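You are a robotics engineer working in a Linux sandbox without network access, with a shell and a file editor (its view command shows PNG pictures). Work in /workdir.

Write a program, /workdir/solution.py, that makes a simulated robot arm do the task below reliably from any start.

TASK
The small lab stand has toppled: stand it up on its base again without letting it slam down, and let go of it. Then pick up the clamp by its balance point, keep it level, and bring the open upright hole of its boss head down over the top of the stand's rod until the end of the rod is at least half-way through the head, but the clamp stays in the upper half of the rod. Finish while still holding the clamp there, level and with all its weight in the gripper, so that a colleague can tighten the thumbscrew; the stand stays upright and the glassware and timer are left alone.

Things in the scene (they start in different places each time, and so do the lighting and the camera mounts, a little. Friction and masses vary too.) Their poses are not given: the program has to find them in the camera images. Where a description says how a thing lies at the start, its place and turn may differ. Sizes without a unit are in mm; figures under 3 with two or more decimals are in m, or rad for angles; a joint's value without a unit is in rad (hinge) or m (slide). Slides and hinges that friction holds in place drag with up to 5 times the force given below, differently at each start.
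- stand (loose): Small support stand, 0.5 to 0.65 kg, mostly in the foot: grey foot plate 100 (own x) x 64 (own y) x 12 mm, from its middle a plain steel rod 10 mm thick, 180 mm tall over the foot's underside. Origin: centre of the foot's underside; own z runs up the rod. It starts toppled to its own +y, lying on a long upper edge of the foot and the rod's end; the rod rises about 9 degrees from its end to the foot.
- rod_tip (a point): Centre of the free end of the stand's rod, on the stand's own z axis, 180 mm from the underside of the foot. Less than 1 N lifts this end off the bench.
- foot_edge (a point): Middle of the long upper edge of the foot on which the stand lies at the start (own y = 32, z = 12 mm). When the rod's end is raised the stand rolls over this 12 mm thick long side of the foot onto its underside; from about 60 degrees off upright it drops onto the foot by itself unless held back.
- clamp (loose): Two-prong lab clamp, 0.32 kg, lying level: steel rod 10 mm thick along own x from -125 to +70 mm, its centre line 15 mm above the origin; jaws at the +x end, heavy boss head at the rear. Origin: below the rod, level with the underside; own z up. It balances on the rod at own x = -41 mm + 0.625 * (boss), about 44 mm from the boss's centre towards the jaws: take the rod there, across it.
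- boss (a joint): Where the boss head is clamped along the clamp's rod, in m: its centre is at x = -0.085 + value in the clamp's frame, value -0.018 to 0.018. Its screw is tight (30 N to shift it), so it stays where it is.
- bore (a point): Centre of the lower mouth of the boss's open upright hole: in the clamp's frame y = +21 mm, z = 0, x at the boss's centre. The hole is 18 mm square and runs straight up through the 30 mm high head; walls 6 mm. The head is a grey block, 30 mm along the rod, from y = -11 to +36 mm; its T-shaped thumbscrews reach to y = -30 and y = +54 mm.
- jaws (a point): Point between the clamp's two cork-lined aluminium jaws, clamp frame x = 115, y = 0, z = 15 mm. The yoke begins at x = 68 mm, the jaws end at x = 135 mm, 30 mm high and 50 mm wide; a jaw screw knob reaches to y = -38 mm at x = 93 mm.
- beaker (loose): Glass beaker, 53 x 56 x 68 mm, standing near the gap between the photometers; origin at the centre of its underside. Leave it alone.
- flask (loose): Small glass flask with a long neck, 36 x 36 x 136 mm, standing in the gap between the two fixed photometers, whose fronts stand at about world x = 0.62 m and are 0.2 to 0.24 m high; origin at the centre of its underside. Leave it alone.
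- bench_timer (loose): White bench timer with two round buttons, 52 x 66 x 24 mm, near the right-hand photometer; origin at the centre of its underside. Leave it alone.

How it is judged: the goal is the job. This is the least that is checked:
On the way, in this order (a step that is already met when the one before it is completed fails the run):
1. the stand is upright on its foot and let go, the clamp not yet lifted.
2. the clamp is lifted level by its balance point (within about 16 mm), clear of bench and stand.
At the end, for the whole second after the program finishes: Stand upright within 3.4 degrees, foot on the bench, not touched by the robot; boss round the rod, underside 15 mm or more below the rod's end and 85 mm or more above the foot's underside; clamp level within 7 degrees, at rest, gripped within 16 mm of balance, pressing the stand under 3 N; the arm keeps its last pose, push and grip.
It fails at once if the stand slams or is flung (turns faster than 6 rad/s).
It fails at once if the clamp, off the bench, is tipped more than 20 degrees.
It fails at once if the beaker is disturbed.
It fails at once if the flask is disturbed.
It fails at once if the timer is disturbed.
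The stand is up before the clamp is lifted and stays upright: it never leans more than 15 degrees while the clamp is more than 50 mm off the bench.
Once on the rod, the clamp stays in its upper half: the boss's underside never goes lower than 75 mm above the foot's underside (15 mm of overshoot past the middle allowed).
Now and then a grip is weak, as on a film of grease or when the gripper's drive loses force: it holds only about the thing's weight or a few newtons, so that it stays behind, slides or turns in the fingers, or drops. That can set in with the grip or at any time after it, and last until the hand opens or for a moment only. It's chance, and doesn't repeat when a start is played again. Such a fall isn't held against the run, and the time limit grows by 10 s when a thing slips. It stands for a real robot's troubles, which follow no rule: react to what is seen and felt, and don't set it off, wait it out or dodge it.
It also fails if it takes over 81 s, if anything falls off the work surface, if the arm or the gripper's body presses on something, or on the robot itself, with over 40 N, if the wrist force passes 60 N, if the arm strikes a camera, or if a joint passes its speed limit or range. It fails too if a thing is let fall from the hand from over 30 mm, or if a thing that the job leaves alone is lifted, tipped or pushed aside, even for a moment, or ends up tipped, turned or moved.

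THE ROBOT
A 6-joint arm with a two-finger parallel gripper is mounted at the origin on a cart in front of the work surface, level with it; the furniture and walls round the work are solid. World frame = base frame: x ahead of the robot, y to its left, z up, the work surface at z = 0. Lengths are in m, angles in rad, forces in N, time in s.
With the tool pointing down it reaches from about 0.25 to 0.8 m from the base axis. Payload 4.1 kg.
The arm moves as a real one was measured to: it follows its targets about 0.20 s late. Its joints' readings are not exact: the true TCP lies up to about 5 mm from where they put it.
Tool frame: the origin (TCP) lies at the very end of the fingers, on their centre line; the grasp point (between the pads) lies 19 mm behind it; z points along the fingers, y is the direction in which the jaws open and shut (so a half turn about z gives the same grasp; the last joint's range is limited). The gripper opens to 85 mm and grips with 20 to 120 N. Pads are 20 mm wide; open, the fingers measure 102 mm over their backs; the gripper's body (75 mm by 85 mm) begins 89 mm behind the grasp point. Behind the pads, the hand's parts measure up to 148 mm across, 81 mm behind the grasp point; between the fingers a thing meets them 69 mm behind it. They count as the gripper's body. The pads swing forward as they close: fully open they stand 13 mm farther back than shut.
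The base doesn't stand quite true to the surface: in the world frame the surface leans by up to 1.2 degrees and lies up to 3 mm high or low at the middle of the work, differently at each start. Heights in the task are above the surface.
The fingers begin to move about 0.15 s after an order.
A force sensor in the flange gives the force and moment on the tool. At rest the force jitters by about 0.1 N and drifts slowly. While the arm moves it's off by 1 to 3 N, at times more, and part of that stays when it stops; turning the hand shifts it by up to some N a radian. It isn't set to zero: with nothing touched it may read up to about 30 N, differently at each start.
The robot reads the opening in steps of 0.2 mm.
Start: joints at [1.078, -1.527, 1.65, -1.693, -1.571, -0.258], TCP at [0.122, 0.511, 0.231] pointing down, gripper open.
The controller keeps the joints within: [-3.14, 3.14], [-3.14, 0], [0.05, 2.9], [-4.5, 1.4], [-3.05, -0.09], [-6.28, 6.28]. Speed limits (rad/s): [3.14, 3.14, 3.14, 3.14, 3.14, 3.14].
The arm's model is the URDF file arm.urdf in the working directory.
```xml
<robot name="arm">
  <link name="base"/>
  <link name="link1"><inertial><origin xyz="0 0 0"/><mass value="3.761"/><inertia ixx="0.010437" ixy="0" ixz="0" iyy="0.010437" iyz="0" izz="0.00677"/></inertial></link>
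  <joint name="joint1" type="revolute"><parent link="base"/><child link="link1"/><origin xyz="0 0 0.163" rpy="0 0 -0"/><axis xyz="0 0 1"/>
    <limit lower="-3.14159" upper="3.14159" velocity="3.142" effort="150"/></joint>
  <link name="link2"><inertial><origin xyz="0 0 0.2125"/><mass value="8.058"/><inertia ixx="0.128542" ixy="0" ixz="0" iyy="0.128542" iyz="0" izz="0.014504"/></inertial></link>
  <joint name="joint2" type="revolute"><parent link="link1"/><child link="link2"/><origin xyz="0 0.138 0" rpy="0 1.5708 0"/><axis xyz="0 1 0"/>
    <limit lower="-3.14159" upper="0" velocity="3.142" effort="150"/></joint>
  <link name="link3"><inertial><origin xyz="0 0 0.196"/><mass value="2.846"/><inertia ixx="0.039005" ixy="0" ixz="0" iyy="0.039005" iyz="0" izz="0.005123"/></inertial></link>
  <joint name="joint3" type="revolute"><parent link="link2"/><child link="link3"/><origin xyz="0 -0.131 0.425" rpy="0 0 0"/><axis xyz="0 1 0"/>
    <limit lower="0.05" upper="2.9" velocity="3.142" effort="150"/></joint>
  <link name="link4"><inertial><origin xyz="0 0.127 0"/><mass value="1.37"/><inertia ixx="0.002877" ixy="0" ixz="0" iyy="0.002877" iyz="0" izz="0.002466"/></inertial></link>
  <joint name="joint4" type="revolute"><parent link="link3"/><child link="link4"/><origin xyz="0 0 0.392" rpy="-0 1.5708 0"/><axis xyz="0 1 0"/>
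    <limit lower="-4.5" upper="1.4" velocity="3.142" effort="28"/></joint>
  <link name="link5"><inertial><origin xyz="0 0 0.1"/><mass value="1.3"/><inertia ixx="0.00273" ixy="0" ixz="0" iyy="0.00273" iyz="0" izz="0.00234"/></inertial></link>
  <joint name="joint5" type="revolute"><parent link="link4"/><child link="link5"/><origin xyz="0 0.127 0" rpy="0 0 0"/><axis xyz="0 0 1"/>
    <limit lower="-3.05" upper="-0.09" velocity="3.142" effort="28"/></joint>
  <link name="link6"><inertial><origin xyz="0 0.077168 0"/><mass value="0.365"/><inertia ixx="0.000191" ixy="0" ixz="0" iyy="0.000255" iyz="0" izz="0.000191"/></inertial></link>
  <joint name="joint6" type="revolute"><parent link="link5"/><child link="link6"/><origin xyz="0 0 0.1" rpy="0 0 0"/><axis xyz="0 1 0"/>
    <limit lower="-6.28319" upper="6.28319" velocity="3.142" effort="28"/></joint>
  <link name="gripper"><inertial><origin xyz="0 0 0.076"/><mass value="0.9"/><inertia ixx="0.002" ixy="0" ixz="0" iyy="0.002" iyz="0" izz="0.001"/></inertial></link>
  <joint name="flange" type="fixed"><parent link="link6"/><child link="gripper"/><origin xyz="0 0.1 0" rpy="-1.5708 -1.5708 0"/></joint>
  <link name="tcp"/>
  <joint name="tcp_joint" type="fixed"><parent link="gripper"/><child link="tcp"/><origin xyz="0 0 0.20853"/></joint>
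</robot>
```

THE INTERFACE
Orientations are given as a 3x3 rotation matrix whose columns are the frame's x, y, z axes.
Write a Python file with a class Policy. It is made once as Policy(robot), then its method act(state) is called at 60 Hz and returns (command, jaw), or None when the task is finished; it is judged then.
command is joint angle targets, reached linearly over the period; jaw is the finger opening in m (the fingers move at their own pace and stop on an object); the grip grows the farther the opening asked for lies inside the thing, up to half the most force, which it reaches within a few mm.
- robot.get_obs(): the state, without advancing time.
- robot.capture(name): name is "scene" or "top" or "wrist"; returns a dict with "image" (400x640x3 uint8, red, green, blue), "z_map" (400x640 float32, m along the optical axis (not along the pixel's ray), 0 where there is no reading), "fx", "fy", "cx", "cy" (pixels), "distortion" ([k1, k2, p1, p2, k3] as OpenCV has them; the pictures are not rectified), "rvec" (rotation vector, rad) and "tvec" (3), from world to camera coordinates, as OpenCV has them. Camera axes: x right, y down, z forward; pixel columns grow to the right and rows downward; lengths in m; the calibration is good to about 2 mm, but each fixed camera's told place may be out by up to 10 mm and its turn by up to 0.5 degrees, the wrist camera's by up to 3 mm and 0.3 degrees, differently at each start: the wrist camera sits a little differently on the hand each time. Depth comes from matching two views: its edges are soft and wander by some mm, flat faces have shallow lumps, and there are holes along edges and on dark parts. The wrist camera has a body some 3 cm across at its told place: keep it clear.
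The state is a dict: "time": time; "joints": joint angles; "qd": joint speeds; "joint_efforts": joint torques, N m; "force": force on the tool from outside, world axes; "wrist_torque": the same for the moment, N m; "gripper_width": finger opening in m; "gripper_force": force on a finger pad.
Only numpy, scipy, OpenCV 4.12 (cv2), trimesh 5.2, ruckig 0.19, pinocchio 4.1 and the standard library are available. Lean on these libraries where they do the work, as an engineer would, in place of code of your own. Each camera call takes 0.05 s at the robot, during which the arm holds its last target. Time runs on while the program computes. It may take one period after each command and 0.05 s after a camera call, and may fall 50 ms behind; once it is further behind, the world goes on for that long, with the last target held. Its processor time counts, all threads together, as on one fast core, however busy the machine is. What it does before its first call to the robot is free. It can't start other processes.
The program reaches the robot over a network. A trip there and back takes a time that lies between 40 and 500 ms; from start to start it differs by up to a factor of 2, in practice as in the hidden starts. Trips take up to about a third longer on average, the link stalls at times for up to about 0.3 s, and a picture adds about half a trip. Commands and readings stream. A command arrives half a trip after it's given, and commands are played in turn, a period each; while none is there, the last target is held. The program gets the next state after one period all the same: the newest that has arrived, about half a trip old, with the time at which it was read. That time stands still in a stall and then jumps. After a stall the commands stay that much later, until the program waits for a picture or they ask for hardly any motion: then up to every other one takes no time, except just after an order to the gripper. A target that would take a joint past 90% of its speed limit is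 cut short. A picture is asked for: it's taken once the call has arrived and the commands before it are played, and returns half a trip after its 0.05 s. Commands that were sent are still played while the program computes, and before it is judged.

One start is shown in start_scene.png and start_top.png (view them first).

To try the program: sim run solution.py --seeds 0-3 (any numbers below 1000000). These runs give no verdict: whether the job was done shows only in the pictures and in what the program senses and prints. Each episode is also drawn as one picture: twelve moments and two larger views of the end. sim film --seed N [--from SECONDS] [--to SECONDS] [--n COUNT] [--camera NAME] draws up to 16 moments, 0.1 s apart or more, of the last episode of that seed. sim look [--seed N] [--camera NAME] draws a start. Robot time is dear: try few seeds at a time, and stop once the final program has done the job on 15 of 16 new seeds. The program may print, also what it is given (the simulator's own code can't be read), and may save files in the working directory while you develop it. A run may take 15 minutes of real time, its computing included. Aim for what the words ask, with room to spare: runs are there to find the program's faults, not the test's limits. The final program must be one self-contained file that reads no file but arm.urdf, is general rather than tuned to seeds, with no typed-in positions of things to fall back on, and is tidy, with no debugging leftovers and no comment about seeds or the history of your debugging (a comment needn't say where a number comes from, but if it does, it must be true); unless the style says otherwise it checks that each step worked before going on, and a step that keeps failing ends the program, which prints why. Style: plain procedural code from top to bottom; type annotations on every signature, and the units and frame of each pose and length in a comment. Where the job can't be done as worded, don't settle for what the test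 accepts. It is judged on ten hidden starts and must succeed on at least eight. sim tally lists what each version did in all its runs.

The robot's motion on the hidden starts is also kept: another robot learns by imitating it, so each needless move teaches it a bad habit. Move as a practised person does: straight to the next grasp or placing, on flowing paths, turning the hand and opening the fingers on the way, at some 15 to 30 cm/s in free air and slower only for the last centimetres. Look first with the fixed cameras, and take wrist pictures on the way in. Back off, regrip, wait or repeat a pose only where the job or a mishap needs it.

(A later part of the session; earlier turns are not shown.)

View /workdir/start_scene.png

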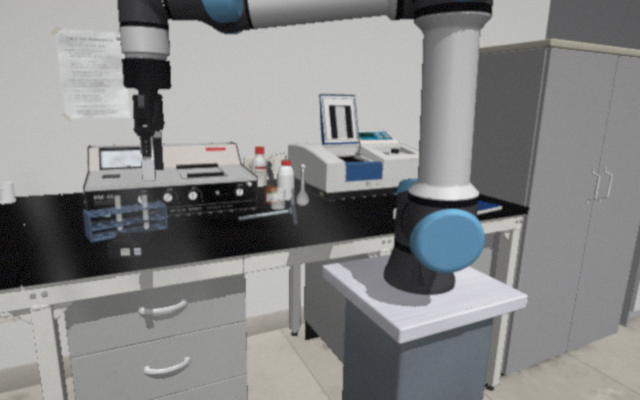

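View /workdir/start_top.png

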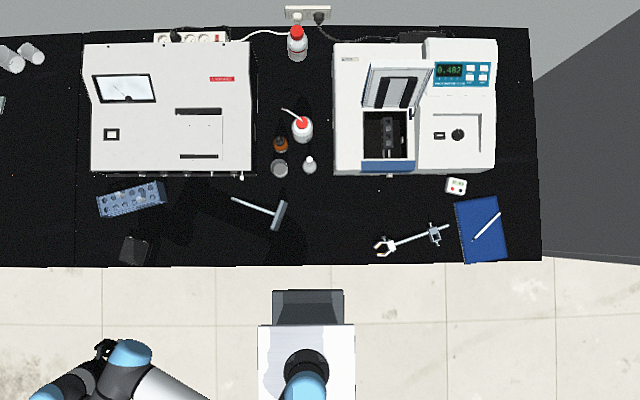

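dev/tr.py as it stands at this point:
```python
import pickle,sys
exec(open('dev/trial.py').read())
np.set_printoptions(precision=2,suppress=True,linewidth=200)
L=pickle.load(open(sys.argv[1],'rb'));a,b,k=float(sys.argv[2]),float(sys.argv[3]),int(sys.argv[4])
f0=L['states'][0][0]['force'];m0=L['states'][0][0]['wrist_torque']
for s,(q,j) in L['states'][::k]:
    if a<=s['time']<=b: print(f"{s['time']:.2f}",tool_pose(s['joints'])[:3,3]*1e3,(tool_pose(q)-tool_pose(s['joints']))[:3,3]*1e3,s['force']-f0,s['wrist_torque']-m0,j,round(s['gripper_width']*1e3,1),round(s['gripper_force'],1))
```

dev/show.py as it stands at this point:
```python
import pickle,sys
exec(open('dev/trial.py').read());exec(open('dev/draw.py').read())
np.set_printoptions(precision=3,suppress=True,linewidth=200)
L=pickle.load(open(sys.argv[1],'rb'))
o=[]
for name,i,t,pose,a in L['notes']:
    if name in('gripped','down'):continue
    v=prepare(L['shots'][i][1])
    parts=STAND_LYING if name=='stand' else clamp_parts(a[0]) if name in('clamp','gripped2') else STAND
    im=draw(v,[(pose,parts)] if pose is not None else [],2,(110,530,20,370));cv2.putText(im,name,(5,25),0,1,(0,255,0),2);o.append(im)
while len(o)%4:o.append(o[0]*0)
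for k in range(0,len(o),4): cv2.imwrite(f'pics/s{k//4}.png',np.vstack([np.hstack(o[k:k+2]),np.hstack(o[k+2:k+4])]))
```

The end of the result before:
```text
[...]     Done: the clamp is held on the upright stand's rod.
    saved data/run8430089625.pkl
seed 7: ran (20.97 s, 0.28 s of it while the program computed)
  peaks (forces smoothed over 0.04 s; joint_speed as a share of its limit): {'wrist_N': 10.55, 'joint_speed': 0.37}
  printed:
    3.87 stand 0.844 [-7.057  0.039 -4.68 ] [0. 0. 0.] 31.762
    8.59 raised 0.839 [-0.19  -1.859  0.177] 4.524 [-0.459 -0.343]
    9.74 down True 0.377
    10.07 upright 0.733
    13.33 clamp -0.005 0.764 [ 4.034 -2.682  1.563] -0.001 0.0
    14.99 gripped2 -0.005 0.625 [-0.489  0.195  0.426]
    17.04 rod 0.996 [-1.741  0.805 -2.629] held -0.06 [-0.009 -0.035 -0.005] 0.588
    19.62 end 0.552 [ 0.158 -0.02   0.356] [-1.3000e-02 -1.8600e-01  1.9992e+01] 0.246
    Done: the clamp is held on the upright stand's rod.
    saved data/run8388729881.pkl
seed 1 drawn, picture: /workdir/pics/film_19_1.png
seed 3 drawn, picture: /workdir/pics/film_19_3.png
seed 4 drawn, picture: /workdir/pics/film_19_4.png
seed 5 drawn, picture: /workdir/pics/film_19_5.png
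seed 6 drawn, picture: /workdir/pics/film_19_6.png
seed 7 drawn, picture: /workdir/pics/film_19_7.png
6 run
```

```bash
cd /workdir; python dev/tr.py data/run8351875264.pkl 5.7 7.3 5; echo; python dev/tr.py data/run8347261414.pkl 6.0 7.6 5; echo;python dev/tr.py data/run8430089625.pkl 4.5 12 12; python dev/show.py data/run8430089625.pkl
```

View /workdir/pics/s0.png

View /workdir/pics/s1.png

```text
5.70 [ 432.61 -272.13   15.61] [ 1.4  -3.5  -2.42] [-5.46  4.51 -2.81] [ 1.52  0.41 -0.  ] 0.0 27.9 0.0
5.78 [ 433.35 -273.98   14.36] [ 0.67 -1.65 -1.17] [-5.05  4.73 -2.62] [1.54 0.41 0.01] 0.0 27.9 0.0
5.87 [ 433.68 -274.89   13.66] [ 0.34 -0.74 -0.47] [-5.04  4.74 -2.29] [1.54 0.39 0.01] 0.0 27.9 0.0
5.95 [ 433.87 -275.33   13.41] [ 0.15 -0.3  -0.22] [-5.61  4.97 -2.53] [1.53 0.39 0.01] 0.0 17.1 0.0
6.03 [ 433.93 -275.51   13.38] [ 0.09 -0.11 -0.19] [-6.34  5.26  0.41] [ 1.1   0.29 -0.15] 0.0 5.4 54.4
6.11 [ 433.94 -275.65   13.41] [ 0.08  0.02 -0.22] [-6.58  6.03 -0.04] [ 1.22  0.39 -0.21] 0.0 4.9 62.0
6.20 [ 434.01 -275.68   13.46] [ 0.01  0.05 -0.22] [-6.72  5.67  0.61] [ 1.01  0.35 -0.31] 0.0 4.9 61.8
6.28 [ 433.95 -275.73   13.37] [ 0.08  0.07 -0.05] [-6.11  4.61 -1.32] [ 1.2   0.39 -0.21] 0.0 8.3 19.8
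6.37 [ 434.   -275.7    13.34] [ 0.02  0.07 -0.13] [-6.36  4.79 -1.46] [ 1.28  0.41 -0.19] 0.0 8.3 19.8
6.45 [ 433.99 -275.71   13.35] [ 0.03  0.08 -0.16] [-6.11  4.81 -1.76] [ 1.39  0.43 -0.17] 0.028 8.3 19.8
6.53 [ 433.98 -275.68   13.38] [ 0.04  0.05 -0.19] [-6.6   5.62 -0.96] [ 1.3   0.42 -0.22] 0.028 7.8 24.4
6.62 [ 434.02 -275.66   13.38] [-0.    0.03 -0.19] [-6.63  6.11 -0.4 ] [ 1.28  0.41 -0.19] 0.028 7.8 24.4
6.70 [ 434.02 -275.63   13.21] [-0.   -0.   -0.02] [-5.59  4.81 -2.32] [1.53 0.42 0.01] 0.028 18.9 0.0
6.78 [ 434.01 -275.61   13.2 ] [-0.38  0.99  0.74] [-5.48  4.87 -2.33] [1.53 0.42 0.01] 0.028 27.9 0.0
6.87 [ 434.02 -275.6    13.21] [-2.35  6.04  4.5 ] [-5.36  4.94 -2.42] [1.54 0.41 0.01] 0.028 27.9 0.0
6.94 [ 433.78 -275.17   13.49] [-4.84 12.71  9.52] [-5.16  4.75 -2.54] [1.52 0.41 0.02] 0.028 27.9 0.0
7.03 [ 432.75 -272.48   15.42] [-6.67 17.44 14.39] [-4.61  3.89 -3.1 ] [1.55 0.41 0.02] 0.028 27.9 0.0
7.12 [ 430.97 -267.78   19.01] [-9.13 23.78 21.15] [-5.72  5.07 -2.56] [1.55 0.43 0.  ] 0.028 27.9 0.0
7.19 [ 428.86 -262.2    23.62] [-10.99  28.46  24.71] [-5.33  4.18 -3.76] [1.56 0.42 0.01] 0.028 27.9 0.0
7.28 [ 425.53 -253.12   31.76] [-10.41  26.55  20.99] [-4.83  2.65 -3.47] [1.53 0.41 0.  ] 0.028 27.9 0.0

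6.06 [ 534.03 -283.43    9.63] [-0.29 -5.11 -4.71] [ 2.16 -0.33  0.05] [ 1.29 -0.04 -0.66] 0.028 27.9 0.0
6.14 [ 533.82 -285.94    7.26] [-0.08 -2.6  -2.34] [ 1.79  0.13 -0.15] [ 1.32 -0.01 -0.66] 0.0 27.9 0.0
6.22 [ 533.72 -287.34    5.92] [ 0.03 -1.2  -0.99] [ 1.54 -0.15  0.06] [ 1.31 -0.01 -0.68] 0.0 27.9 0.0
6.31 [ 533.75 -288.02    5.39] [-0.01 -0.52 -0.47] [ 1.67  0.05 -0.13] [ 1.32  0.01 -0.68] 0.0 25.5 0.0
6.39 [ 533.74 -288.33    5.14] [ 0.01 -0.21 -0.22] [ 1.91 -0.04  0.32] [ 1.28 -0.17 -0.48] 0.0 13.2 0.7
6.47 [ 533.92 -288.46    5.24] [-0.17 -0.08 -0.32] [3.01 0.92 2.01] [ 1.04 -0.22 -0.32] 0.0 4.7 62.8
6.56 [ 533.96 -288.49    5.23] [-0.21 -0.05 -0.31] [2.24 1.65 2.95] [ 1.09 -0.08 -0.48] 0.0 4.7 63.0
6.64 [ 533.97 -288.56    5.29] [-0.22  0.01 -0.3 ] [2.51 1.36 2.95] [ 0.93 -0.11 -0.36] 0.0 4.7 62.8
6.72 [ 533.88 -288.56    5.13] [-0.13 -0.   -0.09] [2.61 0.03 1.06] [ 1.13 -0.2  -0.38] 0.0 9.1 8.6
6.81 [ 533.9  -288.55    5.1 ] [-0.16  0.01 -0.18] [2.92 0.83 1.13] [ 1.25 -0.22 -0.35] 0.0 8.8 11.3
6.89 [ 533.9  -288.5     5.09] [-0.16 -0.04 -0.17] [2.89 0.85 0.78] [ 1.3  -0.24 -0.35] 0.028 8.6 14.5
6.97 [ 533.91 -288.48    5.08] [-0.16 -0.06 -0.16] [2.79 1.08 1.27] [ 1.26 -0.19 -0.37] 0.028 8.6 14.6
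7.06 [ 533.94 -288.47    5.11] [-0.19 -0.07 -0.19] [ 2.93 -0.06  0.4 ] [ 1.21 -0.23 -0.37] 0.028 9.1 9.2
7.14 [ 533.8  -288.52    4.99] [-0.05 -0.02 -0.06] [ 1.69  0.01 -0.03] [ 1.3   0.01 -0.67] 0.028 20.8 0.0
7.22 [ 533.77 -288.56    4.97] [0.04 1.6  1.44] [ 1.88 -0.07 -0.  ] [ 1.32 -0.   -0.67] 0.028 27.9 0.0
7.31 [ 533.74 -288.53    4.99] [0.29 7.08 6.61] [ 1.69 -0.21 -0.04] [ 1.31  0.   -0.65] 0.028 27.9 0.0
7.39 [ 533.69 -287.84    5.52] [ 0.62 13.17 12.49] [ 2.18 -1.21 -0.69] [ 1.28 -0.01 -0.67] 0.028 27.9 0.0
7.47 [ 533.77 -285.22    7.94] [ 0.84 17.97 18.98] [ 2.19 -0.96 -0.69] [ 1.3   0.   -0.68] 0.028 27.9 0.0
7.56 [ 534.   -280.55   12.34] [ 1.08 24.57 26.62] [ 1.58 -0.75 -0.26] [ 1.3   0.01 -0.69] 0.028 27.9 0.0

4.56 [547.89 261.39  15.32] [-0.59 -1.61 -6.51] [-2.5  -5.23  1.08] [ 0.43  0.07 -0.21] 0.0 27.9 0.0
4.75 [547.36 260.04   9.95] [-0.06 -0.26 -1.14] [-2.46 -5.3   1.2 ] [ 0.42  0.08 -0.19] 0.0 27.4 0.0
4.96 [547.6  259.82   9.31] [-0.3  -0.04 -0.5 ] [-2.04 -4.83  5.37] [ 0.11  0.08 -0.04] 0.0 4.4 62.8
5.16 [547.66 259.84   9.3 ] [-0.37 -0.08 -0.2 ] [-2.37 -4.89  6.12] [ 0.06  0.19 -0.06] 0.0 4.4 62.8
5.36 [547.6  259.87   9.39] [-0.32 -0.4   1.98] [-1.06 -4.05  2.6 ] [ 0.48 -0.21  0.03] 0.0 4.4 62.6
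5.56 [547.4  259.68  10.77] [-0.25 -1.22  6.35] [-0.73 -4.83  1.43] [ 0.46 -0.32  0.03] 0.0 4.4 62.4
5.76 [547.28 258.91  15.43] [-0.54 -3.11 12.45] [-1.94 -3.13  1.22] [ 0.47 -0.31  0.02] 0.0 4.4 62.4
5.95 [546.85 256.76  23.95] [-1.09 -6.28 18.61] [-0.61 -2.94 -0.22] [ 0.31 -0.34 -0.01] 0.0 4.4 62.3
6.16 [545.88 251.88  37.48] [-1.72 -9.33 19.73] [-1.01 -4.66 -2.61] [-0.34 -0.33 -0.03] 0.0 4.4 62.2
6.36 [544.12 244.67  51.28] [ -1.9  -11.22  17.94] [-2.1  -4.17 -4.79] [-0.82  0.09 -0.07] 0.0 4.4 62.0
6.56 [541.89 236.24  63.62] [ -2.26 -14.43  16.06] [-2.64 -4.34 -7.28] [-1.19  0.23 -0.05] 0.0 4.4 61.8
6.76 [539.23 225.45  74.49] [ -2.58 -16.68  12.43] [-1.57 -3.34 -8.09] [-1.83  0.29 -0.02] 0.0 4.4 61.9
6.95 [536.08 213.75  82.17] [ -2.72 -19.03   9.42] [-1.9  -2.64 -6.43] [-2.37  0.37 -0.01] 0.0 4.4 61.9
7.16 [532.23 199.92  87.96] [ -2.22 -19.28   5.65] [-1.35 -3.04 -7.23] [-2.91  0.44 -0.01] 0.0 4.4 62.0
7.36 [528.72 186.15  91.09] [ -1.51 -17.13   2.33] [-1.94 -2.15 -6.38] [-3.37  0.49 -0.  ] 0.0 4.4 62.1
7.56 [526.31 173.62  91.96] [ -0.93 -12.09   0.43] [-2.03 -3.09 -8.64] [-3.69  0.51 -0.05] 0.0 4.4 62.1
7.76 [525.07 164.42  91.66] [-0.52 -6.26  0.04] [-0.96 -2.13 -8.07] [-3.88  0.53 -0.05] 0.0 4.4 62.2
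7.96 [524.44 159.5   91.32] [-0.05 -2.    0.23] [-1.43 -1.64 -7.76] [-3.94  0.56 -0.06] 0.0 4.4 62.2
8.15 [524.27 157.9   91.26] [ 0.12 -0.4   0.29] [-1.86 -1.33 -7.42] [-3.95  0.54 -0.06] 0.0 4.4 62.2
8.49 [524.19 157.6   91.3 ] [0.33 0.43 0.37] [-1.5  -1.23 -7.6 ] [-3.93  0.54 -0.08] 0.0 4.4 62.2
8.69 [524.28 158.    91.35] [1.   3.11 0.97] [-1.82 -1.3  -7.36] [-3.96  0.56 -0.1 ] 0.0 4.4 62.2
8.89 [524.8  160.36  91.67] [2.21 7.87 1.67] [-2.4  -2.04 -7.87] [-3.91  0.54 -0.07] 0.0 4.4 62.2
9.09 [525.9  166.45  92.11] [ 3.84 13.09  1.56] [-1.35 -2.41 -8.17] [-3.83  0.53 -0.04] 0.0 4.4 62.2
9.29 [527.6  176.89  92.05] [ 5.48 16.62 -0.19] [-1.38 -3.2  -7.96] [-3.62  0.5  -0.03] 0.0 4.4 62.1
9.49 [529.99 190.29  90.42] [ 6.39 17.34 -3.01] [-1.88 -2.92 -8.22] [-3.26  0.45 -0.01] 0.0 4.4 62.1
9.69 [533.16 204.2   86.46] [ 6.24 16.57 -6.07] [-2.29 -4.29 -7.93] [-2.78  0.41  0.03] 0.0 4.4 62.0
9.89 [536.63 217.24  80.15] [ 5.39 15.3  -9.94] [-2.46 -3.13 -7.43] [-2.24  0.36 -0.  ] 0.0 4.4 61.9
10.09 [539.56 227.07  73.36] [  4.6   15.48 -16.15] [-2.88 -4.27 -5.96] [-1.78  0.32 -0.01] 0.0 4.4 61.9
10.29 [541.95 237.02  62.36] [  3.82  13.47 -19.8 ] [-2.14 -5.22 -6.35] [-1.15  0.23  0.  ] 0.0 4.4 61.8
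10.48 [544.11 245.7   49.74] [  2.63  10.1  -21.87] [-2.25 -2.36 -1.85] [-0.1   0.11 -0.06] 0.0 4.4 62.1
10.69 [545.81 252.81  35.51] [  1.34   5.65 -18.39] [-2.35 -4.74 -0.58] [ 0.1   0.11 -0.1 ] 0.0 4.4 62.3
10.89 [546.59 256.32  25.13] [  0.68   3.15 -13.76] [-2.4  -3.63  1.85] [ 0.5   0.14 -0.15] 0.0 4.4 62.3
11.09 [547.   258.53  16.28] [ 0.29  1.23 -7.18] [-2.82 -4.1   2.28] [ 0.33  0.16 -0.21] 0.0 4.4 62.4
11.29 [547.13 259.39  11.15] [ 0.16  0.4  -2.34] [-2.85 -5.85  1.94] [ 0.1   0.18 -0.23] 0.028 4.4 62.3
11.49 [547.25 259.65   9.34] [ 0.04  0.14 -0.54] [-4.12 -6.52  6.46] [-0.41  0.77 -0.35] 0.028 4.4 62.7
11.69 [547.27 259.78   8.89] [ 0.02  0.01 -0.07] [-1.94 -5.61  1.53] [ 0.43  0.06 -0.19] 0.028 20.3 0.0
11.89 [547.27 259.78   8.8 ] [ 1.15  3.53 12.96] [-2.27 -5.22  1.23] [ 0.41  0.07 -0.18] 0.028 27.9 0.0
```

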